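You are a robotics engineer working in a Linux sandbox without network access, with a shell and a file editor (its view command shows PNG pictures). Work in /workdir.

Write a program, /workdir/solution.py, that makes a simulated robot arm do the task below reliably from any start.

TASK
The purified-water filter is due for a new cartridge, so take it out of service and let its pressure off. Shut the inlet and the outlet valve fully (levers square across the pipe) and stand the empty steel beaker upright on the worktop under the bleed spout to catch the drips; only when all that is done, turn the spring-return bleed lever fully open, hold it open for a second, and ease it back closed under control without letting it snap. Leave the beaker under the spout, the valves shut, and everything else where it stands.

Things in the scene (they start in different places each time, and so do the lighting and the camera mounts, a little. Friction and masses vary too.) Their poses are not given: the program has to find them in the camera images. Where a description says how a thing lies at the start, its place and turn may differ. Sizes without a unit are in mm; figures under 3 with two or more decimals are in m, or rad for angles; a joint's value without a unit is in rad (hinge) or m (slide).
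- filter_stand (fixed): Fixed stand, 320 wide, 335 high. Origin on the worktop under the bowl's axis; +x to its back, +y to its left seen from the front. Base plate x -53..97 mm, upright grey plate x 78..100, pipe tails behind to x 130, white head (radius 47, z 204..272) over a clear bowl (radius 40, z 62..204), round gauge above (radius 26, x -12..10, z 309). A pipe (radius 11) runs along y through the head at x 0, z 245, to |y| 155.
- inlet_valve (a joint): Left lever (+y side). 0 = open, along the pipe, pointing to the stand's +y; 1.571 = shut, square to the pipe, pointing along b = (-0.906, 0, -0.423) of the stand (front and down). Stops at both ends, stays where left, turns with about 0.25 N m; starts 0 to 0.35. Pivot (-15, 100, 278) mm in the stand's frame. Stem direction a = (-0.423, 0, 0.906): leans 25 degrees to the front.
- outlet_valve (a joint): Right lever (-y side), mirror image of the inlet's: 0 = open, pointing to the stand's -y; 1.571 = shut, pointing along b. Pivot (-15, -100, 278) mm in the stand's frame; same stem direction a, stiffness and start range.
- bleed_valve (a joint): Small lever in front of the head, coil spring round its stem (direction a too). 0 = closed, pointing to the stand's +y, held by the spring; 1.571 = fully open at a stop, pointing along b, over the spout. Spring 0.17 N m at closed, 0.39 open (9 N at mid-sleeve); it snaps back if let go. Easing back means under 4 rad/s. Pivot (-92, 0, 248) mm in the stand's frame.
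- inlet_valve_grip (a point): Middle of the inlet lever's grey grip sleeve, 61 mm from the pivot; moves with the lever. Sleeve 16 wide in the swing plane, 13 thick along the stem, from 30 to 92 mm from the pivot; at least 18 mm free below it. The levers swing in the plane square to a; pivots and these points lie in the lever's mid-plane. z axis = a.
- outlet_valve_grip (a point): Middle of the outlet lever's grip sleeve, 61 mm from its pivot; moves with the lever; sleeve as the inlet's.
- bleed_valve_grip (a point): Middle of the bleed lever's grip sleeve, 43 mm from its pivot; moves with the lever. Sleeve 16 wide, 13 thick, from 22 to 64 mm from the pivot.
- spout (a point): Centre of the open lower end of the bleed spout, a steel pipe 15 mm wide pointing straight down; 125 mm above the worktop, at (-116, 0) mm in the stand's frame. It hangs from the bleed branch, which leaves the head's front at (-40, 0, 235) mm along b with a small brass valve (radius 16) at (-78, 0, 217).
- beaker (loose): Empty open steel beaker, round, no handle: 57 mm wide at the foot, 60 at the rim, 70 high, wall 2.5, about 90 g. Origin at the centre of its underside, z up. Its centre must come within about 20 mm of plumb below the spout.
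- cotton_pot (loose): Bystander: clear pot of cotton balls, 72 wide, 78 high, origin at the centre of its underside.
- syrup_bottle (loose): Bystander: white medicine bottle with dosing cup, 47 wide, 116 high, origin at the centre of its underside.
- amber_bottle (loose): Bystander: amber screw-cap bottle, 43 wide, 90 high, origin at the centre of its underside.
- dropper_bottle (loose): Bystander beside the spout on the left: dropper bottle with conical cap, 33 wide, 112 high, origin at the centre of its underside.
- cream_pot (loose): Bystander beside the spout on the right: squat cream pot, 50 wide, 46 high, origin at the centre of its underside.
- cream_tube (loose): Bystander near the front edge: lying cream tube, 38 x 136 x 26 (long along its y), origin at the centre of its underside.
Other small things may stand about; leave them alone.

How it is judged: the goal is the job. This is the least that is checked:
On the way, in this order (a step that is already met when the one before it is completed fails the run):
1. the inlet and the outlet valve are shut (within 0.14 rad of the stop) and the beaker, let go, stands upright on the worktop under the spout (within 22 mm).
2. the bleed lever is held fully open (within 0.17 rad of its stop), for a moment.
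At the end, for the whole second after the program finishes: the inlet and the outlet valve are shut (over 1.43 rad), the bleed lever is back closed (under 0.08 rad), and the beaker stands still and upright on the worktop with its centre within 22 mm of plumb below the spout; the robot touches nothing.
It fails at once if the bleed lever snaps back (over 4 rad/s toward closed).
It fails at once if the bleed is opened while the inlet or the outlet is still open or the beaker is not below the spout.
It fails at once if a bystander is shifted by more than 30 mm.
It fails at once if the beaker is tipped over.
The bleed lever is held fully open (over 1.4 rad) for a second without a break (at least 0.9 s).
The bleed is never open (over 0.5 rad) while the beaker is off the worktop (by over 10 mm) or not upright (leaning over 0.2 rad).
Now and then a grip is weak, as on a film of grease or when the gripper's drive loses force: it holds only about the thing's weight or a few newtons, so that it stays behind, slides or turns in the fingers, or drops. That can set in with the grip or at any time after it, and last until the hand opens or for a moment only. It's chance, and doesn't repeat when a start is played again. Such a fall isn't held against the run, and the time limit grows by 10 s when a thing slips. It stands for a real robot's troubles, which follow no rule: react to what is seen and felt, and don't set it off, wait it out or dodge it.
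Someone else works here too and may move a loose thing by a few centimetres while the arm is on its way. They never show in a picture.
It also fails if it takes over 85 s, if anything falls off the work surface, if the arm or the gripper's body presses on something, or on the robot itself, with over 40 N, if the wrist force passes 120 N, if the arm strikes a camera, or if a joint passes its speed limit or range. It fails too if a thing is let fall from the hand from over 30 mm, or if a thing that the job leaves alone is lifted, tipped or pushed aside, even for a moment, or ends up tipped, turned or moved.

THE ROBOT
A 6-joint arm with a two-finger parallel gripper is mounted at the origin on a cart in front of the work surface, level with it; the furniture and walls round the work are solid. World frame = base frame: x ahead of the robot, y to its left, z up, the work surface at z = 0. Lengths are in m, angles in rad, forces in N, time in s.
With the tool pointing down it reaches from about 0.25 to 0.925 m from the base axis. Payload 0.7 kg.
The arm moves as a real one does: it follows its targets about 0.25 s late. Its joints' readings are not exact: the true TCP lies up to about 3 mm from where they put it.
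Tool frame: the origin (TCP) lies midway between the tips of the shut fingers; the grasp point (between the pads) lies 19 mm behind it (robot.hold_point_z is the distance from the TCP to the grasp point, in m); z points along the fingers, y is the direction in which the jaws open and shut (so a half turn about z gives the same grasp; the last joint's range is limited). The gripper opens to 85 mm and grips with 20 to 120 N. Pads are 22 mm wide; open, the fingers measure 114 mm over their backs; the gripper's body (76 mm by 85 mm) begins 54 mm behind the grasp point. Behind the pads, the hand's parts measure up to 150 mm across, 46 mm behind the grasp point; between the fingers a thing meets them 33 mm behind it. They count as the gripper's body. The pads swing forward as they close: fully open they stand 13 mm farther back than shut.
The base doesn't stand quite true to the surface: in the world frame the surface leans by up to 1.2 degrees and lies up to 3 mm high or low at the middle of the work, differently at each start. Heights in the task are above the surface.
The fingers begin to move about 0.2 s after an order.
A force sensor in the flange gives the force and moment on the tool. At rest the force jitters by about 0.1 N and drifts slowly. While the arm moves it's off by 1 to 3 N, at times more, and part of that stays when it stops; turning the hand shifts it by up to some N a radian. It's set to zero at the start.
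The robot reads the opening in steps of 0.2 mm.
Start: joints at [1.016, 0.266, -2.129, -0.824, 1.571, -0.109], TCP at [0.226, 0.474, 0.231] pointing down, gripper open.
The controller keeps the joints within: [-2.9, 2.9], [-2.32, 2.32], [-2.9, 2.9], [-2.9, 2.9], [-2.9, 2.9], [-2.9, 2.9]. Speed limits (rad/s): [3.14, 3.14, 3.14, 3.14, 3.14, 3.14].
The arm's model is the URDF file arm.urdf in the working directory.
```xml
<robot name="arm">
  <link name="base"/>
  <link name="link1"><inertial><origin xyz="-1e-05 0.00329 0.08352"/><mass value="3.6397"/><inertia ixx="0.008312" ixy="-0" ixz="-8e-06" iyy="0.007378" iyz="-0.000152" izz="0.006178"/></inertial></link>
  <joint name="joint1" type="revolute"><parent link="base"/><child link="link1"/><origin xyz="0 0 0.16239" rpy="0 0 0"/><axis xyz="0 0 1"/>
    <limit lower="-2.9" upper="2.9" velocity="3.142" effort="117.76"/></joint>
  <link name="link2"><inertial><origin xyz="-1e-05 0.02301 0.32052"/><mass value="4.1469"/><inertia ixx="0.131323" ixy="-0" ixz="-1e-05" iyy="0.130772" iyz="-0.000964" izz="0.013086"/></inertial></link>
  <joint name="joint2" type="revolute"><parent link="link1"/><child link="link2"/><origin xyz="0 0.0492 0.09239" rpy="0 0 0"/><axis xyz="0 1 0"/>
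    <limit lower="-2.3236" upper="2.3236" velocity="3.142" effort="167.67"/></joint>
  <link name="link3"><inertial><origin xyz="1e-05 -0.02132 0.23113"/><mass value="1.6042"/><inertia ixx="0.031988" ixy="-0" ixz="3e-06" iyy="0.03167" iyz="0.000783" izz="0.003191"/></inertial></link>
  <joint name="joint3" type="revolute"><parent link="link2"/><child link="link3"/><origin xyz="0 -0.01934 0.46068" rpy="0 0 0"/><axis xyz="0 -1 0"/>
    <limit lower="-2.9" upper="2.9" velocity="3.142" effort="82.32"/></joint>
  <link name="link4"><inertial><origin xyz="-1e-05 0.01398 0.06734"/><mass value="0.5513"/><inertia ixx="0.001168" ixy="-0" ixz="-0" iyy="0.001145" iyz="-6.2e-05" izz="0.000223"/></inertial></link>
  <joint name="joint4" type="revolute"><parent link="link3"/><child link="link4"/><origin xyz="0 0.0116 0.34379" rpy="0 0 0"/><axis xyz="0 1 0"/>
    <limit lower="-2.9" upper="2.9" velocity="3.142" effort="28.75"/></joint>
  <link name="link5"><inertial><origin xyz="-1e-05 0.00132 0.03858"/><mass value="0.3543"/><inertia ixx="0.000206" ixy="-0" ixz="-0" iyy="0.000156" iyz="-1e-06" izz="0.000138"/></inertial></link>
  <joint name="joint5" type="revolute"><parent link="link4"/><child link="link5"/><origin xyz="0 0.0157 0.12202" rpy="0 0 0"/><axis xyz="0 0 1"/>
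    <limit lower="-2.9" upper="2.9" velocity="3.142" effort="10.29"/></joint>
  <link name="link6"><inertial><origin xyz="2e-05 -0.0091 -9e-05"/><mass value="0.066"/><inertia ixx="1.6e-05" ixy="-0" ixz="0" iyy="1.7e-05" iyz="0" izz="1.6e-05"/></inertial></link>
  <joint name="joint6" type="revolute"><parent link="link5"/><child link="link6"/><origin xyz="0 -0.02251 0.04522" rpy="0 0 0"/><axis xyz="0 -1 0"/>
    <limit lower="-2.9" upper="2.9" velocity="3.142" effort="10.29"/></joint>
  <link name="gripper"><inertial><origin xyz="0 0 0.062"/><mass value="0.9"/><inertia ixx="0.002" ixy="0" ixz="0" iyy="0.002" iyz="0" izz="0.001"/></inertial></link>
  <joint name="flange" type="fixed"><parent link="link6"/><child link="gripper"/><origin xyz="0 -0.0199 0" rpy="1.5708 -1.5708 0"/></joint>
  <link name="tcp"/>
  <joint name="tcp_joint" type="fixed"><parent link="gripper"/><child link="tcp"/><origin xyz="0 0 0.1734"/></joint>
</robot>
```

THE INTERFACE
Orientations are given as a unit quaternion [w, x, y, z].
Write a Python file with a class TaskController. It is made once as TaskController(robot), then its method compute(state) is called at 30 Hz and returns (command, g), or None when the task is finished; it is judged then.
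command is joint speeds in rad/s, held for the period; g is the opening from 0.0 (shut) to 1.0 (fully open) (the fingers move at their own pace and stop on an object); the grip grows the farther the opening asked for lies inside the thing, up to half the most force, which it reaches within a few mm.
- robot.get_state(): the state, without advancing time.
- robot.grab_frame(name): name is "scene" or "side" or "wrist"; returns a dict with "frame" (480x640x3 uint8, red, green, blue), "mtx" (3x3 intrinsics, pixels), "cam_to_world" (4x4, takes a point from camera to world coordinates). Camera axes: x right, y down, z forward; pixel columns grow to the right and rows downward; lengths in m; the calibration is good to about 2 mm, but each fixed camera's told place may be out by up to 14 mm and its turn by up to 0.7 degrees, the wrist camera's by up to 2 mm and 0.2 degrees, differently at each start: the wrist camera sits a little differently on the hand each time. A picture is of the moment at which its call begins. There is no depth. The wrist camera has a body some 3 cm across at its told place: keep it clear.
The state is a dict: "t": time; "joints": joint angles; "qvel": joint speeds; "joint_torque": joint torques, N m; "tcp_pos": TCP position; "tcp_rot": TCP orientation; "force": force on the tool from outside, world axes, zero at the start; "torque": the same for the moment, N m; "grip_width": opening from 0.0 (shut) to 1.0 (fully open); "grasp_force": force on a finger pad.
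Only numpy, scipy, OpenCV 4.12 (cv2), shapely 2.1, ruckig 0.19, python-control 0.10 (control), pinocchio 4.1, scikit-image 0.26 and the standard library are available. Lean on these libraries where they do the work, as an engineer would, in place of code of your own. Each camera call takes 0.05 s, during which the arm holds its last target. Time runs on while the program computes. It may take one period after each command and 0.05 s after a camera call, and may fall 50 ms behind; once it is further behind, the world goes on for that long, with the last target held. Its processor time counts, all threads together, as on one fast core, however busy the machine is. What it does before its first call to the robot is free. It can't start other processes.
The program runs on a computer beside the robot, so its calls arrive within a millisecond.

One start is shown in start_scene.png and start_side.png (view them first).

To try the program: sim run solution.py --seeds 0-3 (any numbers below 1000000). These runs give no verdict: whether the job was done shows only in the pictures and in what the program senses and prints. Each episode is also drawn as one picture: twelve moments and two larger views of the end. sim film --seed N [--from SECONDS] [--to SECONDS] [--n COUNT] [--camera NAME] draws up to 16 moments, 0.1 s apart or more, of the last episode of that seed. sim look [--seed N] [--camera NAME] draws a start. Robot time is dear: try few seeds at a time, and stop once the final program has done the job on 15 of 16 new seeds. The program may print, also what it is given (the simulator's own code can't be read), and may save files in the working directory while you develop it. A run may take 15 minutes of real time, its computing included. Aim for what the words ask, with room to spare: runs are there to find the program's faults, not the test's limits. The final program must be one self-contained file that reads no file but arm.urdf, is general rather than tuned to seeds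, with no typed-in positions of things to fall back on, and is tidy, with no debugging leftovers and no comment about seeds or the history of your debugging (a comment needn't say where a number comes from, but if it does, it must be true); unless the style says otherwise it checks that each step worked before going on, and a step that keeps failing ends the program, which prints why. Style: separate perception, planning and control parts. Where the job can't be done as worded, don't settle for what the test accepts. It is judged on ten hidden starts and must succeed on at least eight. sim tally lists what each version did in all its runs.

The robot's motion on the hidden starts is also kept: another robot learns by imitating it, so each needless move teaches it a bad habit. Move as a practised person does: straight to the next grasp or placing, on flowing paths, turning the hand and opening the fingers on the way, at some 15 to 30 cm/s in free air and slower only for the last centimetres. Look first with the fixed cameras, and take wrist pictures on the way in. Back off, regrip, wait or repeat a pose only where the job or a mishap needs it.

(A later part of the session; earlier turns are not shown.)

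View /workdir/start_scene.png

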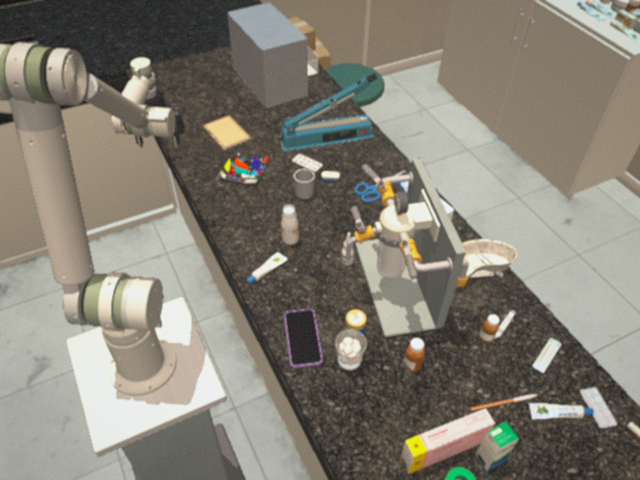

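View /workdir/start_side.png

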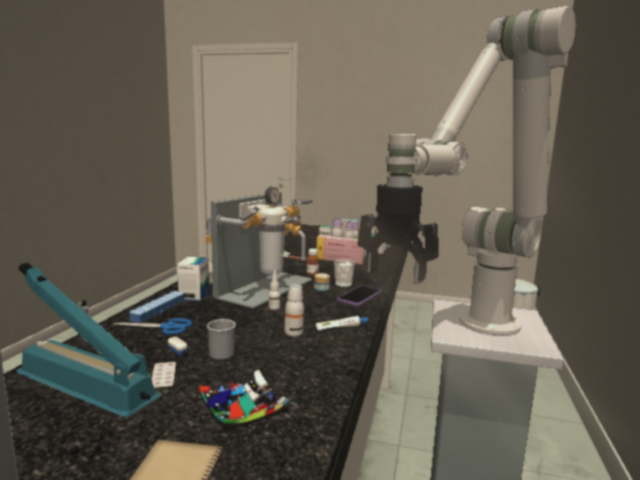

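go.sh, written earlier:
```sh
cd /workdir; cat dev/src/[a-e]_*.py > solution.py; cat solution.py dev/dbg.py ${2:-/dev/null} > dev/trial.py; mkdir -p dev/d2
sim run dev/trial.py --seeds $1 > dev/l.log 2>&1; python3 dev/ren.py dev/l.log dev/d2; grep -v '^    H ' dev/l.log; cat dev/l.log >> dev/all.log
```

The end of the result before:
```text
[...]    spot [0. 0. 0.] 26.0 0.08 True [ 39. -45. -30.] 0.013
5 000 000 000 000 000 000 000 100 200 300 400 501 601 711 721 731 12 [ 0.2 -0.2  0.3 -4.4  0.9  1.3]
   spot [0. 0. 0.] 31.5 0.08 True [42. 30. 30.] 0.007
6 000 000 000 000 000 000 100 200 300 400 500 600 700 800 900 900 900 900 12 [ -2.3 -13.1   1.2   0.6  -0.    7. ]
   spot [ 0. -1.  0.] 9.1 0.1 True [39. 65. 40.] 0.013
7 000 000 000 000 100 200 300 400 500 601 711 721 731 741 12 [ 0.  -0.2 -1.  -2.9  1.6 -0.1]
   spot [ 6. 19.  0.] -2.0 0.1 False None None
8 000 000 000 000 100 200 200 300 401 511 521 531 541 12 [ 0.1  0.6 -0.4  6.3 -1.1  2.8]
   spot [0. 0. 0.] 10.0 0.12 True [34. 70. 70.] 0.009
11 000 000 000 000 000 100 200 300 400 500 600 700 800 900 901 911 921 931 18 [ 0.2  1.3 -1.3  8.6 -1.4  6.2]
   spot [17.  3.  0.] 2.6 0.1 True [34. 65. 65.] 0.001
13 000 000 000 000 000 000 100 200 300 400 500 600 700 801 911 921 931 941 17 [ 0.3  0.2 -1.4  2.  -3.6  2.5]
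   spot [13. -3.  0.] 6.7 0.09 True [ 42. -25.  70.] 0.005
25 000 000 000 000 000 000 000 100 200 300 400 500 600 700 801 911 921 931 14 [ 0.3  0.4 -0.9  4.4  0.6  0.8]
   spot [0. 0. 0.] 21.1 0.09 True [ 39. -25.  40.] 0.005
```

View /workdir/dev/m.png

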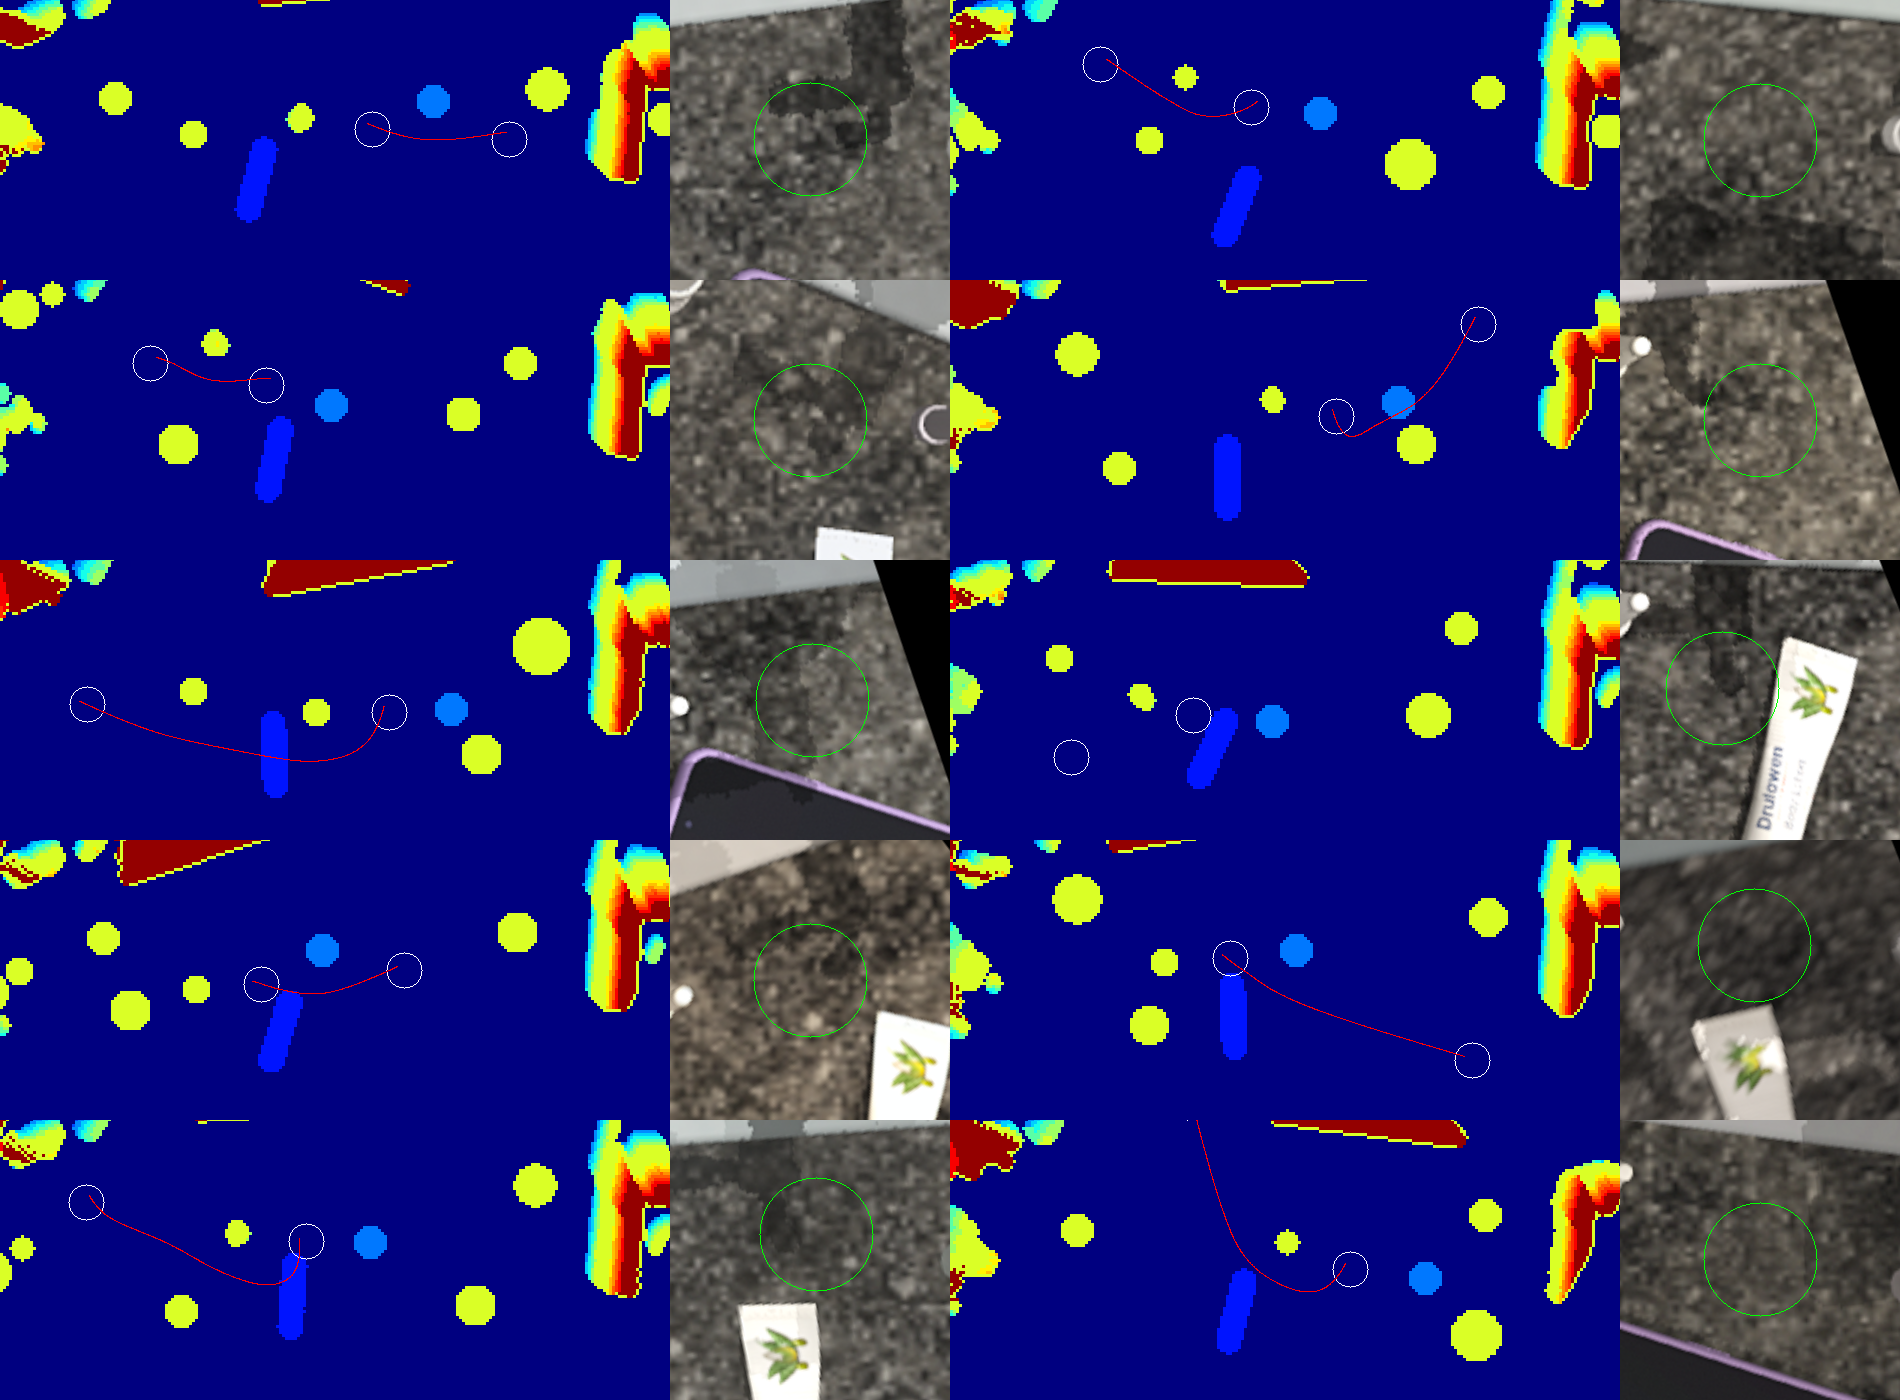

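```bash
cd /workdir; cat dev/src/a_geometry.py dev/src/c_planning.py
```

```bash
cd /workdir; cat dev/src/d_control.py; cat dev/go.sh dev/dbg.py dev/t15.py dev/ver.py
```

```bash
cd /workdir; cat dev/src/e_job.py
```

```bash
cd /workdir; cat dev/src/b_perception.py
```

```text
"""Take the water filter out of service and let its pressure off.

The arm swings the inlet and the outlet lever shut with its closed fingertips, carries the
beaker under the spout in a slanting side grip, and then swings the bleed lever open, holds
it and lets it follow the fingertips slowly back.

Parts: geometry (robot and stand), perception, planning, control, and the job itself.
Long computations are generators, so that they run in slices while the arm keeps moving.
A hand pose is (x, y, z, yaw, pitch) of the TCP with the jaws level; pitch is the angle of
the fingers below the horizontal. Lengths are in m, angles in rad.
"""
import time
from collections import deque
from dataclasses import dataclass

import cv2
import numpy as np
import pinocchio
import ruckig
from scipy import ndimage
from scipy.interpolate import BSpline, CubicSpline, PchipInterpolator
from scipy.linalg import block_diag
from scipy.optimize import least_squares
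from scipy.spatial.transform import Rotation

cv2.setNumThreads(1)


class JobFailed(Exception):
    """A step cannot be done; the message says why."""


# ======================================================================================
# Geometry
# ======================================================================================

EX, EY, EZ = np.eye(3)

# The stand, in its own frame.
STEM = np.array([-0.423, 0.0, 0.906])
SQUARE = np.array([-0.906, 0.0, -0.423])
SPOUT_FOOT = np.array([-0.116, 0.0, 0.0])
BRASS_BODIES = np.array([[0.0, 0.1, 0.245], [0.0, -0.1, 0.245], [-0.078, 0.0, 0.217]])
SWING = 1.571
SLEEVE_HALF_WIDTH = 0.008
CAP_RADIUS, CAP_HEIGHT = 0.0065, 0.006      # dark cap on each pivot, as seen in wrist pictures


@dataclass(frozen=True)
class Lever:
    name: str
    pivot: tuple
    side: int           # at angle 0 it points along side * y
    length: float
    push_radius: float
    push_speed: float

    def direction(self, angle):
        angle = np.asarray(angle)[..., None]
        return np.cos(angle) * self.side * EY + np.sin(angle) * SQUARE


INLET = Lever("inlet", (-0.015, 0.1, 0.278), 1, 0.092, 0.066, 0.10)
OUTLET = Lever("outlet", (-0.015, -0.1, 0.278), -1, 0.092, 0.066, 0.10)
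BLEED = Lever("bleed", (-0.092, 0.0, 0.248), 1, 0.064, 0.046, 0.06)
LEVERS = (INLET, OUTLET, BLEED)

STAND_BOXES = np.array([[[-0.053, -0.16, 0.0], [0.097, 0.16, 0.012]],       # base plate
                        [[0.078, -0.16, 0.0], [0.130, 0.16, 0.320]],        # upright plate
                        [[0.0, -0.06, 0.205], [0.078, 0.06, 0.285]]])       # bracket
STAND_CAPSULES = [                                                          # inlet and outlet shut
    ((0, 0, 0.092), (0, 0, 0.245), 0.050),                                  # bowl and head
    ((-0.006, 0, 0.309), (0.004, 0, 0.309), 0.027),                         # gauge
    ((0, -0.14, 0.245), (0, 0.14, 0.245), 0.018),                           # pipe and valves
    ((-0.040, 0, 0.235), (-0.092, 0, 0.211), 0.017),                        # bleed branch
    ((-0.092, 0, 0.211), (-0.116, 0, 0.200), 0.008),
    ((-0.116, 0, 0.200), (-0.116, 0, 0.130), 0.008),                        # spout
    ((-0.078, 0, 0.217), BLEED.pivot, 0.012),
    (BLEED.pivot, BLEED.pivot + (BLEED.length - 0.007) * EY, 0.009),
    *[((0, 0.145 * v.side, 0.245), (0.08, 0.145 * v.side, 0.245), 0.012) for v in (INLET, OUTLET)],
    *[(v.pivot, v.pivot + (v.length - 0.007) * SQUARE, 0.010) for v in (INLET, OUTLET)]]

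BEAKER_RADIUS, BEAKER_FOOT_RADIUS, BEAKER_HEIGHT = 0.030, 0.0285, 0.070
PLUMB_TOLERANCE = 0.020                         # of the beaker's centre below the spout
LIP_HEIGHT, LIP_HALF_WIDTH = 0.0685, 0.0017     # its rolled rim, as seen in wrist pictures
CREAM_POT_RADIUS, CREAM_POT_HEIGHT = 0.025, 0.046
TUBE_LENGTH, TUBE_WIDTH, TUBE_HEIGHT = 0.136, 0.038, 0.026

STROKE = 0.085
BEAKER_OPENING = 2 * BEAKER_RADIUS / STROKE
FINGERTIP_CORNER, FINGERTIP_ROUNDING = (0.008, 0.010), 0.003     # of the shut fingertips, along tool x and y


class Frame:
    """A rigid placement."""

    def __init__(self, rotation, origin):
        self.rotation, self.origin = rotation, origin

    @property
    def yaw(self):
        return np.arctan2(self.rotation[1, 0], self.rotation[0, 0])

    def to_world(self, points):
        return np.asarray(points) @ self.rotation.T + self.origin

    def to_local(self, points):
        return (np.asarray(points) - self.origin) @ self.rotation


def vectors(*components):
    return np.stack(np.broadcast_arrays(*components), axis=-1)


def tool_axes(poses):
    """Rows are the tool's x, y and z axes, for poses of any leading shape."""
    cy, sy = np.cos(poses[..., 3]), np.sin(poses[..., 3])
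    cp, sp = np.cos(poses[..., 4]), np.sin(poses[..., 4])
    return np.stack([vectors(cy * sp, sy * sp, cp), vectors(sy, -cy, 0.0),
                     vectors(cy * cp, sy * cp, -sp)], axis=-2)


def hand_pose(state):
    x, y, z = Rotation.from_quat(np.roll(state["tcp_rot"], -1)).as_matrix().T
    return np.array([*state["tcp_pos"], np.arctan2(y[0], -y[1]), np.arctan2(-z[2], x[2])])


def moved(pose, step):
    return pose + np.r_[step, 0.0, 0.0]


def segment_distance(points, start, end):
    along = end - start
    share = ((points - start) * along).sum(-1) / (along * along).sum(-1)
    return np.linalg.norm(points - start - np.clip(share, 0, 1)[..., None] * along, axis=-1)


def pad_setback(opening):
    return 0.013 * opening ** 2.8


def hand_spheres(opening):
    """Rows (x, y, z, radius) in the tool frame that cover the gripper and the wrist camera."""
    gap, back = opening * STROKE / 2, pad_setback(opening)
    finger = [(0.004, gap + 0.005, -back - 0.006, 0.008), (0.004, gap + 0.007, -back - 0.020, 0.009),
              (0.005, gap + 0.008, -back - 0.034, 0.011), (0.006, 0.020 + 0.8 * gap, -0.050, 0.014),
              (0.005, 0.048 + 0.3 * gap, -0.066, 0.014), (0.006, 0.015 + 0.3 * gap, -0.066, 0.014),
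              (0.005, 0.048, -0.088, 0.014)]
    body = [(0.018, 0.021, z, 0.021) for z in (-0.093, -0.122, -0.152)]
    rows = [(i * x, j * y, z, r) for x, y, z, r in finger + body for i in (1, -1) for j in (1, -1)]
    rows += [(x, y, -0.082, 0.009) for x in (0.029, -0.029) for y in (-0.018, 0.0, 0.018)]
    return np.array(rows + [(0.0786, 0.0, -0.1425, 0.020)])


class Arm:
    """Closed-form kinematics for whole arrays of poses (elbow up, wrist as at the start)."""
    FOREARM_RADIUS = 0.027

    def __init__(self):
        model = pinocchio.buildModelFromUrdf("arm.urdf")
        steps = np.array([placement.translation for placement in model.jointPlacements][1:])
        tcp = model.frames[model.getFrameId("tcp")].placement.translation
        self.shoulder_height = steps[0, 2] + steps[1, 2]
        self.upper, self.fore = steps[2, 2], steps[3, 2]
        self.wrist_link = steps[4, 2] + steps[5, 2]
        self.side_offset = steps[1:5, 1].sum()
        self.tool_length = -steps[5, 1] - tcp[1]
        self.limits = np.array(model.upperPositionLimit)

    def joints(self, poses):
        x, y, z = np.moveaxis(tool_axes(poses), -2, 0)
        wrist = poses[..., :3] - self.tool_length * z
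        radius = np.maximum(np.hypot(wrist[..., 0], wrist[..., 1]), 2 * self.side_offset)
        q1 = np.arctan2(wrist[..., 1], wrist[..., 0]) - np.arcsin(self.side_offset / radius)
        out, left = vectors(np.cos(q1), np.sin(q1), 0.0), vectors(-np.sin(q1), np.cos(q1), 0.0)
        lean = np.arctan2(-z[..., 2], (z * out).sum(-1))
        link = np.sin(lean)[..., None] * out + np.cos(lean)[..., None] * EZ
        joint4 = wrist - self.wrist_link * link
        ahead, up = (joint4 * out).sum(-1), joint4[..., 2] - self.shoulder_height
        span, a, b = np.hypot(ahead, up), self.upper, self.fore
        q3 = -np.arccos(np.clip((span ** 2 - a * a - b * b) / (2 * a * b), -1, 1))
        q2 = np.arctan2(ahead, up) - np.arctan2(-b * np.sin(q3), a + b * np.cos(q3))
        q5 = np.arccos(np.clip(-(z * left).sum(-1), -1, 1))
        q6 = np.arctan2(-(link * y).sum(-1), (link * x).sum(-1))
        return vectors(q1, q2, q3, lean - q2 + q3, q5, q6)

    def spheres(self, poses, q):
        """Centres and radii of spheres over the links, and the wrist's gaps to the forearm."""
        out = vectors(np.cos(q[..., 0]), np.sin(q[..., 0]), 0.0)
        left = np.cross(EZ, out)

        def link(angle):
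            return np.sin(angle)[..., None] * out + np.cos(angle)[..., None] * EZ

        elbow = self.shoulder_height * EZ + self.upper * link(q[..., 1])
        joint4 = elbow + self.fore * link(q[..., 1] - q[..., 2])
        z = tool_axes(poses)[..., 2, :]
        wrist, root = poses[..., :3] - self.tool_length * z, joint4 + self.side_offset * left
        parts = [(wrist - 0.03 * z, 0.029), (wrist, 0.030), (wrist + 0.03 * z, 0.029)]
        parts += [(root + s * (wrist - root), 0.032) for s in (0.75, 0.5, 0.25, 0.0)]
        parts += [(joint4 + s * left, 0.036) for s in (0.02, -0.015)]
        parts += [(joint4 + s * (elbow - joint4), 0.032) for s in (0.15, 0.3, 0.45, 0.6, 0.75)]
        parts += [(elbow + s * left, 0.060) for s in (0.01, 0.09)]
        centres = np.stack([centre for centre, _ in parts], axis=-2)
        radii = np.array([radius for _, radius in parts])
        forearm = [(end + 0.005 * left)[..., None, :] for end in (elbow, joint4)]
        gaps = segment_distance(centres[..., :4, :], *forearm) - radii[:4] - self.FOREARM_RADIUS
        return centres, radii, gaps


# ======================================================================================
# Planning
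# ======================================================================================

POSE_SCALE = np.array([1.0, 1.0, 1.0, 0.15, 0.15])      # turns count as travel at this radius
FREE_SPEED, CARRY_SPEED, NEAR_SPEED, TOUCH_SPEED = 0.28, 0.22, 0.07, 0.018
ACCELERATION, JOINT_SPEED = 0.6, 1.5
OPEN, RELEASE, GRIP, SHUT = 1.0, 0.92, BEAKER_OPENING - 0.14, 0.0
LEVER_PITCH = np.arctan2(STEM[2], -STEM[0])
PUSH_DEPTH = 0.010          # of the fingertips below a lever's mid-plane
BEHIND = -0.2               # lever angle at which the fingertips come down
OVERTRAVEL = 0.009          # how far below its expected height the worktop is felt for
OVERSWING = 0.020           # the same for a lever's stop; the arm gives way under the push
LEAD = 0.014                # spacing of the fixed nodes at the ends of a route
OVER_TUBE = TUBE_HEIGHT + 0.014
LEAD_IN = (0.072, 0.050, 0.030, 0.014, 0.0)     # straight way in to the beaker, with it in view


def arc_lengths(poses):
    return np.r_[0.0, np.cumsum(np.linalg.norm(np.diff(poses * POSE_SCALE, axis=0), axis=1))]


def rounded(*corners):
    """Dense poses along a smooth curve from the first corner to the last, near the others."""
    degree = min(3, len(corners) - 1)
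    knots = np.r_[np.zeros(degree), np.linspace(0, 1, len(corners) - degree + 1), np.ones(degree)]
    return BSpline(knots, np.array(corners), degree)(np.linspace(0, 1, 25 * len(corners)))


class Path:
    """Poses and openings in time, from rest to rest, within the limits on speed and acceleration.
    It is made of legs (poses, top speed, opening) that flow into one another."""

    def __init__(self, arm, *legs):
        poses = np.vstack([leg[0] for leg in legs])
        tops, openings = (np.concatenate([np.broadcast_to(leg[i], len(leg[0])) for leg in legs]) for i in (1, 2))
        known = arc_lengths(poses) + 1e-9 * np.arange(len(poses))
        lengths, step = np.linspace(0, known[-1], int(known[-1] / 0.001) + 4, retstep=True)
        self.poses = vectors(*(np.interp(lengths, known, column) for column in poses.T))
        self.openings = np.interp(lengths, known, openings)
        self.remaining = known[-1] - lengths

        bend = np.linalg.norm(ndimage.gaussian_filter1d(
            np.gradient(self.poses * POSE_SCALE, step, axis=0), 3, axis=0, order=1, mode="nearest"), axis=1) / step
        turn = np.abs(np.gradient(arm.joints(self.poses), step, axis=0)).max(1)
        caps = np.minimum.reduce([np.interp(lengths, known, tops), np.sqrt(ACCELERATION / (bend + 1e-6)),
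                                  JOINT_SPEED / (turn + 1e-6)]) ** 2
        caps[[0, -1]] = 0.0
        gain = 2 * ACCELERATION * lengths
        speeds = np.sqrt(np.minimum(np.minimum.accumulate(caps - gain) + gain,
                                    np.minimum.accumulate((caps + gain)[::-1])[::-1] - gain).clip(0))
        self.times = np.r_[0.0, np.cumsum(2 * step / (speeds[1:] + speeds[:-1]))]
        self.pose_at = PchipInterpolator(self.times, self.poses)
        self.duration = self.times[-1]

    def index_at(self, clock):
        return min(np.searchsorted(self.times, clock), len(self.times) - 1)


def pushing_poses(stand, lever, angles, height=0.0):
    """Where the shut fingertips lie against a lever at these angles. Their leading corner stays
    on one spot of the sleeve, so that it rolls there and does not rub."""
    angles = np.asarray(angles, float)
    corner = (lever.pivot + lever.push_radius * lever.direction(angles) + (height - PUSH_DEPTH) * STEM
              - (SLEEVE_HALF_WIDTH + FINGERTIP_ROUNDING) * lever.direction(angles + np.pi / 2))
    tips = stand.to_world(corner - FINGERTIP_CORNER[0] * SQUARE + FINGERTIP_CORNER[1] * lever.side * EY)
    return vectors(*tips.T, stand.yaw, LEVER_PITCH)


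def pushed_angle(stand, lever, pose):
    """The angle of a lever that lies against the fingertips."""
    angles = np.linspace(-0.5, SWING + 0.5, 260)
    return angles[np.linalg.norm(pushing_poses(stand, lever, angles)[:, :3] - pose[:3], axis=1).argmin()]


def swing_legs(stand, lever):
    """Down behind a lever, round to its stop, and on a little to feel for the stop."""
    slow_from, end = SWING, SWING + OVERSWING / lever.push_radius
    dip = [pushing_poses(stand, lever, angle, height)
           for angle, height in ((BEHIND, 2 * LEAD), (BEHIND, LEAD), (BEHIND, 0.0), (0.0, 0.0))]
    return [(rounded(*dip), NEAR_SPEED, SHUT),
            (pushing_poses(stand, lever, np.linspace(0.0, slow_from, 80)), lever.push_speed, SHUT),
            (pushing_poses(stand, lever, np.linspace(slow_from, end, 10)), 1.4 * TOUCH_SPEED, SHUT)]


def over_lever(stand, lever):
    """The two poses from which the fingertips come down behind a lever."""
    return [pushing_poses(stand, lever, BEHIND, height) for height in (3 * LEAD, 2 * LEAD)]


def off_lever(stand, lever):
    """Poses that take the fingertips up from a lever at its stop."""
    return [pushing_poses(stand, lever, SWING - back, height)
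            for back, height in ((0.03, 0.0), (0.08, LEAD), (0.1, 2 * LEAD))]


def valve_path(arm, stand, lever, start, leaving):
    """From the start pose over the top of the stand to a valve lever, and round with it."""
    stem = stand.rotation @ STEM
    target = over_lever(stand, lever)[-1]
    if leaving:
        corners = [start, moved(start, 0.03 * stem), moved(start, 0.085 * stem)]
    else:
        corners = [start, start + (target - start) * (0.45, 0.7, 0.0, 0.8, 0.8)]
        corners[1][2] = target[2] + 0.08
< truncated lines 316-367 >
        heights = self.heights.astype(np.float32)
        below = deque(maxlen=self.RANGE)    # squared level distances in this layer and those under it
        for layer in range(self.LAYERS):
            free = (heights <= layer * CELL).astype(np.uint8)
            below.appendleft((cv2.distanceTransform(free, cv2.DIST_L2, 5).clip(0.5, self.RANGE + 0.5) - 0.5) ** 2)
            squares = np.minimum.reduce([square + down ** 2 for down, square in enumerate(below)])
            depth = np.minimum(cv2.distanceTransform(1 - free, cv2.DIST_L2, 5) * CELL, heights - layer * CELL)
            self.distance[layer] = np.sqrt(squares) * CELL - depth.clip(0)
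            yield
        for low, high in STAND_BOXES:
            for block, points in self._blocks(low, high, 0.0):
                excess = np.abs(points - (low + high) / 2) - (high - low) / 2
                np.minimum(block, np.linalg.norm(excess.clip(0), axis=-1) + excess.max(-1).clip(None, 0), out=block)
                yield
        for start, end, radius in STAND_CAPSULES:
            start, end = np.array(start), np.array(end)
            for block, points in self._blocks(start, end, radius):
                np.minimum(block, segment_distance(points, start, end) - radius, out=block)
                yield

    def _blocks(self, corner, opposite, radius):
        """Slabs of the grid near a part of the stand, and their points in the stand's frame."""
        corners = self.stand.to_world(np.stack(np.meshgrid(*zip(corner, opposite)), -1).reshape(-1, 3))
        cells, pad = (corners - GRID_ORIGIN) / CELL, self.RANGE + radius / CELL
        low = (cells.min(0) - pad).clip(0).astype(int)
        high = np.minimum(cells.max(0) + pad + 1, self.distance.shape[::-1]).astype(int)
        for first in range(low[2], high[2], 8):
            block = np.s_[first:min(first + 8, high[2]), low[1]:high[1], low[0]:high[0]]
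            z, y, x = np.ogrid[block]
            yield self.distance[block], self.stand.to_local(GRID_ORIGIN + CELL * vectors(x, y, z))

    def at(self, points):
        cells = np.moveaxis((points - GRID_ORIGIN) / CELL, -1, 0)[::-1]
        return ndimage.map_coordinates(self.distance, cells, order=1, mode="nearest")

    def room_to_stand(self, place):
        """Whether the beaker can be put down here."""
        return self.at(np.array([[place[0], place[1], 0.008]]))[0] > BEAKER_RADIUS


@dataclass
class Grasp:
    """How the hand is turned when it takes the beaker and when it puts it down at the goal."""
    pitch: float
    pick_yaw: float
    place_yaw: float
    goal: Spot
    final: bool         # the goal is under the spout


class Planner:
    """Chooses how to hold the beaker and finds smooth routes for the hand between the obstacles."""
    MARGIN, LEAST_GAP = 0.018, 0.004
    FLAT_THINGS = 0.008         # the survey does not show things lower than this
    NODES = 18
    YAWS = np.radians(np.arange(-130, 156, 5))
    SIDE_PITCHES, TOP_PITCHES = np.radians([34, 39, 42, 45]), np.radians([60, 85])

    def __init__(self, arm, obstacles):
        self.arm, self.obstacles, self.stand = arm, obstacles, obstacles.stand

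    def gaps(self, poses, spheres, beaker=None, floor=True):
        """All distances that have to stay positive, for each pose; joint limits count as distances."""
        q = self.arm.joints(poses)
        hand = spheres[..., :3] @ tool_axes(poses) + poses[..., None, :3]
        links, radii, to_forearm = self.arm.spheres(poses, q)
        gaps = [self.obstacles.at(hand) - spheres[..., 3], to_forearm,
                self.obstacles.at(self._surface_points(links, radii)) - 0.016,
                links[..., 2] - radii - self.FLAT_THINGS,
                0.08 * (self.arm.limits - np.abs(q) - 0.05), 0.08 * (-q[..., 2:3] - 0.3)]
        if floor:
            gaps.append(hand[..., 2] - spheres[..., 3] - self.stand.origin[2] - self.FLAT_THINGS + 0.002)
        if beaker is not None:
            side = np.linalg.norm(hand[..., :2] - beaker[:2], axis=-1) - BEAKER_RADIUS
            gaps.append(np.maximum(side, hand[..., 2] - beaker[2] - BEAKER_HEIGHT) - spheres[..., 3] + 0.006)
        return np.concatenate(gaps, axis=-1)

    @staticmethod
    def _surface_points(centres, radii):
        """The links are thicker than the grid's range, so smaller spheres line their undersides
        and fronts."""
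        sides = np.array([-EZ, EX, EY, -EY])
        points = centres[..., None, :] + (radii - 0.015)[:, None, None] * sides
        return points.reshape(*centres.shape[:-2], -1, 3)

    def _carrying_wishes(self, poses):
        """Soft gaps that keep a carried beaker low, and beside things rather than above them."""
        under = poses[..., :3] - 0.013 * vectors(np.cos(poses[..., 3]), np.sin(poses[..., 3]), 0.0)
        cells = np.moveaxis((under - GRID_ORIGIN) / CELL, -1, 0)[1::-1]
        room = ndimage.map_coordinates(self.obstacles.room, cells, order=1, mode="nearest")
        return self.MARGIN + vectors(0.35 * (room - BEAKER_RADIUS - 0.01), 0.06 * (0.075 - poses[..., 2]))

    def _crowding(self, gaps):
        return (self.MARGIN - gaps).clip(0)

    def route(self, head, tail, spheres, beaker=None, carrying=False):
        """Dense poses through the fixed nodes head and tail, and the least gap on the way.
        spheres has one set for each free node, or one for all."""
        head, tail, count = np.array(head), np.array(tail), self.NODES
        spheres = np.broadcast_to(spheres, (count, *spheres.shape[-2:]))
        identity = np.eye(len(head) + count + len(tail))
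        roughness = np.vstack([np.diff(identity, 2, axis=0), 0.4 * np.diff(identity, axis=0)])
        stiffness = roughness.T @ roughness
        free = slice(len(head), len(head) + count)
        smoothing = np.kron(stiffness[free, free], np.diag(POSE_SCALE ** 2))
        smoothing += np.diag(np.tile((0, 0, 0, 0, 1e6 * carrying), count))

        def measure(nodes):
            gaps = self.gaps(nodes, spheres, beaker)
            return np.concatenate([gaps, self._carrying_wishes(nodes)], axis=-1) if carrying else gaps

        def assess(nodes):
            gaps = measure(nodes)
            whole = np.vstack([head, nodes, tail]) * POSE_SCALE
            return ((roughness @ whole) ** 2).sum() + (self._crowding(gaps) ** 2).sum(), gaps, whole

        share = np.linspace(0, 1, count + 2)[1:-1, None]
        straight, bulge = head[-1] + share * (tail[0] - head[-1]), np.sin(np.pi * share) ** 0.7
        guesses = []
        for step in [(x, 0, z, 0, 0) for x in (0, -0.05, -0.1, -0.16, 0.07) for z in (0, 0.05, 0.12, 0.2)]:
            guesses.append((assess(straight + bulge * step)[0], step))
            yield

        best = (None, -np.inf)
        for _, step in sorted(guesses)[:3]:
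            nodes, damping = straight + bulge * step, 0.05
            cost, gaps, whole = assess(nodes)
            for _ in range(22):
                nudges = 0.001 * np.diag(1 / POSE_SCALE)
                slopes = (measure(nodes + nudges[:, None]) - gaps) / nudges.diagonal()[:, None, None]
                slopes = slopes.transpose(1, 0, 2) * (gaps < self.MARGIN)[:, None]
                descent = (slopes @ self._crowding(gaps)[..., None])[..., 0] - (stiffness @ whole)[free] * POSE_SCALE
                normal = smoothing + block_diag(*(slopes @ slopes.transpose(0, 2, 1)))
                yield
                for _ in range(4):
                    damped = normal + damping * np.diag(np.tile(POSE_SCALE ** 2, count))
                    trial = nodes + np.linalg.solve(damped, descent.ravel()).reshape(count, 5)
                    outcome = assess(trial)
                    if outcome[0] < cost:
                        break
                    damping *= 6
                else:
                    break
                settled = outcome[0] > 0.997 * cost
                nodes, (cost, gaps, whole), damping = trial, outcome, damping / 3
                if settled:
                    break
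            curve = CubicSpline(np.arange(len(whole)), whole / POSE_SCALE, bc_type="natural")
            gap = min(self.gaps(curve(np.arange(free.start, free.stop) + part), spheres, beaker, floor=False).min()
                      for part in (-0.33, 0.0, 0.33))
            if gap > best[1]:
                best = (curve(np.linspace(0, len(whole) - 1, 12 * len(whole))), gap)
            if gap > 2 * self.LEAST_GAP:
                break
        return best

    def _hands(self, openings):
        return np.array([hand_spheres(opening) for opening in openings])

    def grasps(self, start, beaker, goal, final):
        """Ways to pick the beaker up and put it down at the goal, the roomiest and shortest first."""
        yaws, pitches = self.YAWS, self.SIDE_PITCHES if final else self.TOP_PITCHES
        pick, place = yaws[:, None], yaws[None]
        travel = 0.5 * abs(pick - start[3]) + 0.8 * abs(place - pick) + 0.5 * abs(place - self.stand.yaw)
        if final:   # Low and close in, the wrist cannot point straight away from the base.
            travel += 2.0 * ((pick - np.arctan2(beaker[1], beaker[0])) * (place - np.arctan2(*goal.centre[1::-1])) < 0)
        costs = []
        for pitch in pitches:
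            at_pick = self._grip_costs(beaker, yaws, pitch, OPEN)
            yield
            costs.append(travel + at_pick[:, None] + self._grip_costs(goal.centre, yaws, pitch, RELEASE))
            yield
        costs, ranked = np.array(costs), []
        while len(ranked) < 5 and np.isfinite(costs.min()):
            k, i, j = np.unravel_index(costs.argmin(), costs.shape)
            ranked.append(Grasp(pitches[k], yaws[i], yaws[j], goal, final))
            costs[:, max(i - 4, 0):i + 5, max(j - 4, 0):j + 5] = np.inf
        return ranked

    def _grip_costs(self, place, yaws, pitch, opening):
        poses, hand = grip_poses(place, yaws, pitch), hand_spheres(opening)
        gaps = np.hstack([self.gaps(poses, hand, floor=False),
                          *(self.gaps(backed_off(poses, distance), hand, floor=False) for distance in LEAD_IN[:3:2]),
                          self.gaps(raised(poses, 0.01), hand, floor=False),
                          self.gaps(raised(poses, OVER_TUBE), holding_spheres(pitch), floor=False)])
        crowding = (self._crowding(gaps) / 0.01) ** 2
        bent_wrist = (np.abs(self.arm.joints(poses)[:, 3]) - 2.2).clip(0)
        return np.where(gaps.min(1) > self.LEAST_GAP / 2,
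                        2 * crowding.max(1) + 0.2 * crowding.sum(1) + 2 * bent_wrist ** 2, np.inf)

    def clear_spot(self, beaker):
        """A roomy Spot in front of the stand, on the beaker's way, where it can be taken from the side."""
        room = cv2.distanceTransform((self.obstacles.heights == 0).astype(np.uint8), cv2.DIST_L2, 5) * CELL
        local = self.stand.to_local(vectors(GRID_X, GRID_Y, 0.0)) - SPOUT_FOOT
        way = np.hypot(local[..., 0], local[..., 1]) + np.hypot(GRID_X - beaker[0], GRID_Y - beaker[1])
        place, _ = best_match(np.minimum(room, 0.085) - 0.1 * way,
                              (local[..., 0] < 0) & (GRID_X > 0.35) & (abs(local[..., 1]) > 0.08))
        return Spot(place + self.stand.origin[2] * EZ)

    def fetch(self, head, opening, beaker, goal, final):
        """A grasp that can be carried through to the goal and the path to it from the nodes head,
        or None."""
        openings = np.interp(np.arange(self.NODES), (1, 6), (opening, OPEN))
        for grasp in (yield from self.grasps(head[0], beaker, goal, final)):
            pose = grip_poses(beaker, grasp.pick_yaw, grasp.pitch)
            if (yield from self.carry(pose, grasp)) is None:
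                continue
            tail = [backed_off(pose, distance) for distance in LEAD_IN]
            poses, gap = yield from self.route(head, tail, self._hands(openings), beaker)
            if gap > self.LEAST_GAP:
                speeds = np.interp(arc_lengths(poses[::-1])[::-1], (0.02, 0.12), (NEAR_SPEED, FREE_SPEED))
                opened = np.interp(np.arange(len(poses)) / 12 - len(head), (1, 5), (opening, OPEN))
                return grasp, Path(self.arm, (poses, speeds, opened))
        return None

    def can_place(self, goal):
        return any(np.isfinite(self._grip_costs(goal.centre, self.YAWS, pitch, RELEASE)).any() for pitch in self.SIDE_PITCHES)

    def carry(self, pose, grasp, least_gap=LEAST_GAP):
        """The path from the grip pose to the worktop at the grasp's goal, or None."""
        end = grip_poses(grasp.goal.centre, grasp.place_yaw, grasp.pitch)
        drop = (OVER_TUBE, 0.029, 0.02) if grasp.goal.tight else (0.018, 0.010, 0.004)
        poses, gap = yield from self.route([raised(pose, h) for h in (0.0, 0.009, 0.018)], [raised(end, h) for h in drop],
                                           holding_spheres(grasp.pitch), carrying=True)
        if gap < least_gap:
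            return None
        done = arc_lengths(poses)
        speeds = np.interp(np.minimum(done, done[-1] - done), (0.018, 0.05), (0.8 * NEAR_SPEED, CARRY_SPEED))
        down = rounded(poses[-1], raised(end, -OVERTRAVEL))
        return Path(self.arm, (poses, speeds, GRIP), (down, TOUCH_SPEED * (1.3 if grasp.goal.tight else 1.0), GRIP))

    def is_clear(self, poses):
        """Whether the open hand can go through these poses."""
        return self.gaps(poses, hand_spheres(OPEN), floor=False).min() > self.LEAST_GAP

    def to_look(self, pose, beaker):
        """The path of the open hand to a pose that shows the worktop round this place."""
        head, hand = [backed_off(pose, n * LEAD) for n in range(4)], hand_spheres(OPEN)
        turns, distances = (axis.ravel() for axis in np.meshgrid((0, 0.4, -0.4, 0.9, -0.9), (0.10, 0.15, 0.21, 0.27)))
        looks = backed_off(grip_poses(beaker, pose[3] + turns, 0.95), distances[:, None])
        usable = (self.gaps(looks, hand).min(1) > 3 * self.LEAST_GAP) & (np.linalg.norm(looks[:, :3] - pose[:3], axis=1) > 0.06)
        for look in looks[usable][:3]:
            poses, gap = yield from self.route(head, [look], hand, beaker)
            if gap > self.LEAST_GAP:
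                return Path(self.arm, (poses, CARRY_SPEED, OPEN))
        raise JobFailed("there is no room to look for the beaker")

    def to_bleed(self, pose, beaker):
        """From the released beaker up to the bleed lever, and round with it."""
        head = [backed_off(pose, n * LEAD) for n in range(4)]
        openings = np.interp(np.arange(self.NODES), (5, 12), (RELEASE, SHUT))
        poses, gap = yield from self.route(head, over_lever(self.stand, BLEED), self._hands(openings), beaker)
        if gap < self.LEAST_GAP:
            raise JobFailed("there is no room to reach the bleed lever")
        opened = np.interp(np.arange(len(poses)) / 12 - len(head), (4, 9), (RELEASE, SHUT))
        speeds = np.interp(arc_lengths(poses), (0.02, 0.06), (1.5 * NEAR_SPEED, FREE_SPEED))
        return Path(self.arm, (poses, speeds, opened), *swing_legs(self.stand, BLEED))
```

```text
# ======================================================================================
# Control
# ======================================================================================

PERIOD = 1 / 30
PICTURE_TIME = 0.05
LAG = 0.25              # the arm follows its targets this late
THINKING_TIME = 0.018   # processor time per period for background work


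class Servo:
    """Turns a path into joint speeds. While it runs, the path can be shifted sideways or paused,
    both smoothly, or dropped at once on contact."""

    def __init__(self, arm, state):
        self.arm, self.joints, self.now = arm, np.array(state["joints"], float), state["t"]
        self.pose, self.opening = hand_pose(state), OPEN
        self.path, self.clock, self.rate, self.paused = None, 0.0, 1.0, False
        self.shift, self.lead = np.zeros(5), 0.0
        self.blender, self.blend, self.blended = ruckig.Ruckig(5, PERIOD), ruckig.InputParameter(5), ruckig.OutputParameter(5)
        self.blend.max_velocity = list(0.12 / POSE_SCALE)
        self.blend.max_acceleration = list(0.5 / POSE_SCALE)
        self.blend.max_jerk = list(6.0 / POSE_SCALE)

    def start(self, path):
        """Any gap between the present target and the path's beginning is blended away."""
        self.path, self.clock, self.rate, self.paused, self.shift = path, 0.0, 1.0, False, np.zeros(5)
        self.blend.current_position = list(self.pose - path.poses[0])
        self.blend.current_velocity = self.blend.current_acceleration = [0.0] * 5

    def halt(self, pose):
        self.path, self.pose = None, pose

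    def hold(self):
        """Stops with the target that the arm is answering to now, which keeps up its push."""
        self.halt(self.path.pose_at(min(self.clock - 1.2 * LAG, self.path.duration)) + self.blend.current_position)

    @property
    def index(self):
        return self.path.index_at(self.clock)

    @property
    def remaining(self):
        return self.path.remaining[self.index]

    @property
    def shift_to_go(self):
        return np.linalg.norm((self.shift - self.blend.current_position) * POSE_SCALE)

    @property
    def overtime(self):
        """How long ago the target reached the end of the path."""
        return self.clock - self.path.duration

    def command(self, now):
        elapsed, self.now = min(now - self.now, PERIOD + PICTURE_TIME), now
        if self.path is not None:
            self.rate = np.clip(self.rate + (-elapsed if self.paused else elapsed) / 0.35, 0.0, 1.0)
            self.clock += self.rate * elapsed
            self.blend.target_position = list(self.shift)
            self.blender.update(self.blend, self.blended)
            self.blended.pass_to_input(self.blend)
            self.pose = self.path.pose_at(min(self.clock + self.rate * self.lead, self.path.duration))
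            self.pose = self.pose + self.blend.current_position
            self.opening = self.path.openings[self.index]
        speeds = (self.arm.joints(self.pose) - self.joints) / PERIOD
        speeds /= max(1.0, np.abs(speeds).max() / 2.8)
        self.joints += speeds * PERIOD
        return speeds, float(self.opening)


class Touch:
    """Feels for a rise of the force against a direction of travel. The sensor's offset wanders, so
    the rise is counted from the force felt just before."""

    def __init__(self, direction, rise):
        self.direction, self.rise, self.before = direction, rise, deque(maxlen=5)

    def felt(self, force, expected):
        push = -force @ self.direction
        rise = push - np.mean(self.before) if self.before else 0.0
        if not expected or rise < self.rise / 3:
            self.before.append(push)
        return expected and rise > self.rise


class Chore:
    """A computation, written as a generator, that is advanced slice by slice."""

    def __init__(self, steps):
        self.steps, self.done, self.result = steps, False, None

    def advance(self):
        try:
            next(self.steps)
        except StopIteration as end:
            self.done, self.result = True, end.value


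class TaskController:
    """Runs the job, a generator that yields once per control period."""

    def __init__(self, robot):
        self.robot, self.arm = robot, Arm()
        self.state, self.servo, self.speed = None, None, 0.0
        self.forces = deque(maxlen=2)
        self.chores = deque()
        self.last_picture = -np.inf
        self.job = Job(self).run()

    def compute(self, state):
        self.deadline = time.process_time() + THINKING_TIME
        if self.state is not None:
            self.speed = np.linalg.norm(np.subtract(state["tcp_pos"], self.state["tcp_pos"])) / max(state["t"] - self.now, PERIOD)
        self.state = state
        self.forces.append(np.array(state["force"]))
        self.servo = self.servo or Servo(self.arm, state)
        try:
            next(self.job)
            while self.chores and time.process_time() < self.deadline:
                self.chores[0].advance()
                if self.chores[0].done:
                    self.chores.popleft()
        except StopIteration:
            return None
        except JobFailed as failure:
            print(f"Stopping at {state['t']:.1f} s: {failure}.")
            return None
        return self.servo.command(self.state["t"])

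    @property
    def now(self):
        return self.state["t"]

    @property
    def pose(self):
        return hand_pose(self.state)

    @property
    def force(self):
        return np.mean(self.forces, axis=0)

    def picture_due(self, interval):
        return self.now - self.last_picture >= interval

    def picture(self, camera="wrist"):
        """The target stands still during a camera call, so it is sent half that time ahead first."""
        self.servo.lead = PICTURE_TIME / 2
        yield
        self.servo.lead = 0.0
        view = View(camera, self.robot.grab_frame(camera), self.state, self.speed)
        self.last_picture, self.state = self.now, self.robot.get_state()
        self.deadline += PICTURE_TIME / 2
        return view

    def later(self, steps):
        self.chores.append(Chore(steps))
        return self.chores[-1]

    def outcome(self, chore):
        while not chore.done:
            yield
        return chore.result

    def wait(self, seconds):
        end = self.now + seconds
        while self.now < end:
            yield

    def brake(self):
        self.servo.paused = True
        while self.servo.path is not None and self.servo.rate > 0:
            yield
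        self.servo.halt(self.servo.pose)

    def guard(self):
        """Ends the job on a knock, once any push from the step before has died away."""
        if self.servo.clock > 0.6 and np.linalg.norm(self.force) > 35.0:
            raise JobFailed("the hand has run into something")

    def move(self, path):
        self.servo.start(path)
        while self.servo.overtime < LAG:
            self.guard()
            yield


cd /workdir; cat dev/src/[a-e]_*.py > solution.py; cat solution.py dev/dbg.py ${2:-/dev/null} > dev/trial.py; mkdir -p dev/d2
sim run dev/trial.py --seeds $1 > dev/l.log 2>&1; python3 dev/ren.py dev/l.log dev/d2; grep -v '^    H ' dev/l.log; cat dev/l.log >> dev/all.log


# ---- development logging (not part of the solution) ----
import pickle, hashlib, traceback
_TC=TaskController; _fit=fit_beaker; _EV=[]; _ME=[None]
def fit_beaker(view,near,reach,**k):
    r=_fit(view,near,reach,**k); _EV.append((_ME[0].now,np.array(near),reach,r,view.pose)); return r
def _wrap(name):
    f=getattr(Job,name)
    def g(self,*a,**k):
        _ME[0].phase=name; _ME[0].J=self; t=self.control.now
        r=yield from f(self,*a,**k)
        print(f'  [{t:.2f}-{self.control.now:.2f}] {name}',r if isinstance(r,(str,bool)) else (r[0] if isinstance(r,tuple) else ''), np.round(self.beaker,4) if self.beaker is not None else '', np.degrees([a[-1].pitch,a[-1].pick_yaw,a[-1].place_yaw]).round() if name=='reach' else '', np.round(1000*(self.stand.to_local(self.beaker)-SPOUT_FOOT),1) if name=='open_bleed' else '')
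        return r
    setattr(Job,name,g)
for _n in ('shut_valve','reach','carry','open_bleed','close_bleed','find_beaker_again','slide_back_on'): _wrap(_n)
class _R:
    def __init__(s,r): s.r=r; s.fr=[]
    def get_state(s): return s.r.get_state()
    def grab_frame(s,n):
        f=s.r.grab_frame(n); s.fr.append((n,f,_ME[0].state,_ME[0].phase)); return f
class TaskController(_TC):
    def __init__(s,r):
        _ME[0]=s; s.phase=''; s.J=None; s.log=[]; super().__init__(_R(r))
    def compute(s,st):
        t=time.process_time()
        try: out=super().compute(st)
        except Exception: print(traceback.format_exc()); out=None
        s.log.append(dict(st=st,out=out,phase=s.phase,tgt=s.servo.pose.copy(),cpu=time.process_time()-t,rate=s.servo.rate))
        if out is None:
            end={c:s.robot.r.grab_frame(c) for c in ('scene','side')}
            h=hashlib.md5(np.asarray(s.robot.fr[0][1]['cam_to_world']).tobytes()).hexdigest()[:6];J=s.J
            pickle.dump(dict(end=end,log=s.log,fr=s.robot.fr[:60][:-1]+s.robot.fr[-1:],ev=_EV,fit=J.tracker.fit,stand=(J.stand.rotation,J.stand.origin),H=J.planner.obstacles.heights if J.planner else None),open(f'dev/d2/{h}.pkl','wb'));print('H',h)
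        return out
_as=Job.at_stop
def _as2(self,lever,t):
    r=_as(self,lever,t)
    if r: print(f'  stop {lever.name} {pushed_angle(self.stand,lever,self.control.pose):.3f}')
    return r
Job.at_stop=_as2
from t12 import *
o=[]
for s in sys.argv[1:]:
    d=load(s);fr=[f for f in d['fr'] if f[3] in('','shut_valve')];T=np.array([l['st']['t'] for l in d['log']]);sp=np.linalg.norm(np.gradient(np.array([l['st']['tcp_pos'] for l in d['log']]),T,axis=0),axis=1)
    V=[View(n,f,st,np.interp(st['t'],T,sp)) for n,f,st,ph in fr[:20]];tr=StandTracker(*V[:2]);cf=[]
    for v in V[2:]: tr.update(v);cf.append(''.join(map(str,np.minimum(tr.confirmed,9))))
    S=tr.frame;print(s,' '.join(cf),len(tr.sightings),(1000*(tr.fit-d['fit'])).round(1))
    sv=Survey();run(sv.add_fixed(V[0],V[1],S))
    for v in V[2:]: run(sv.add_wrist(v,S))
    B=sv.beaker_places(S);b=B[-1];H=run(sv.heights(S,B));O=Obstacles(H,S);run(O.build());P=Planner(Arm(),O);t=time.time();G=run(spot_under_spout([V[0]]+V[2:],S));t=time.time()-t;g=S.to_world(SPOUT_FOOT)
    r=run(P.fetch(off_lever(S,OUTLET),SHUT,b,G,True))
    print('   spot',(1000*(G.centre-g)).round(),round(G.room*1000,1),round(t,2),P.can_place(G),r and np.degrees([r[0].pitch,r[0].pick_yaw,r[0].place_yaw]).round(), r and (P.gaps(run(P.carry(r[1].poses[-1],r[0])).poses[:-40],holding_spheres(r[0].pitch),floor=False).min().round(3)))
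    im=top(H).copy();px=lambda p:(int((.70-p[1])/CELL*3),int((.9-p[0])/CELL*3));cv2.circle(im,px(G.centre),18,(255,255,255));cv2.circle(im,px(b),18,(255,255,255))
    if r: cv2.polylines(im,[np.array([px(p) for p in run(P.carry(r[1].poses[-1],r[0])).poses])],False,(0,0,255))
    c=g+[.07,.07,.007];v=max(V[2:],key=lambda v:v.rectify(1-v.hidden(S),c,-EY*.001,-EX*.001,(140,140)).sum());q=v.rectify(v.image,c,-EY*.0005,-EX*.0005,(280,280))[...,::-1].copy();cv2.circle(q,(int((c-G.centre)[1]*2000),int((c-G.centre)[0]*2000)),57,(0,255,0))
    o.append(np.hstack([im[110:390,90:760],q]))
o+=[o[0]*0]
cv2.imwrite('dev/m.png',np.vstack([np.hstack(o[2*i:2*i+2]) for i in range(len(o)//2)]))
from an import *
o=[]
for s in sys.argv[1:]:
    d=load(s);S=d['S'];lg=d['log'][:-1];P=np.array([hand_pose(l['st']) for l in lg]);t=np.array([l['st']['t'] for l in lg])
    a=d['fr'][0][1]['frame'];b=d['end']['scene']['frame'];g=lambda x:cv2.cvtColor(x,cv2.COLOR_RGB2GRAY)
    ov=np.dstack([g(b),g(b),g(a)])[120:460,220:500];w=d['fr'][-1][1]['frame'][...,::-1]
    o.append(cv2.putText(np.hstack([ov,cv2.resize(w,(453,340),interpolation=cv2.INTER_AREA),d['end']['side']['frame'][120:460,160:380,::-1]]),s,(5,25),0,.8,(0,255,255),2))
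    V=[View(n,f,st) for n,f,st,ph in d['fr']];ph=[f[3] for f in d['fr']]
    m=np.array([l['phase'] in('open_bleed','close_bleed') for l in lg])&(P[:,2]>.2)&(abs(P[:,4]-LEVER_PITCH)<.04)
    ang=np.array([pushed_angle(S,BLEED,p) for p in P[m]]);tb=t[m]
    gf=np.array([l['st']['grasp_force'] for l in lg])[m]
    print(s,'end levers',round(read_lever(V[-1],S,BLEED),2),round(read_lever(V[-1],S,INLET),2),'bleed>1.45 for',round((ang>1.45).sum()/30,2),'max',ang.max().round(2),'return rad/s',(-np.diff(ang[::3])/np.diff(tb[::3]))[ang.argmax()//3:].max().round(2),'pause',[round(l['st']['t'],1) for l in lg if l['rate']<.7][::4],'cpu',max(l['cpu'] for l in lg[3:]).__round__(3))
o+=[o[0]*0]
cv2.imwrite('dev/m.png',np.vstack([np.hstack(o[i*2:i*2+2]) for i in range(len(o)//2)]))
```

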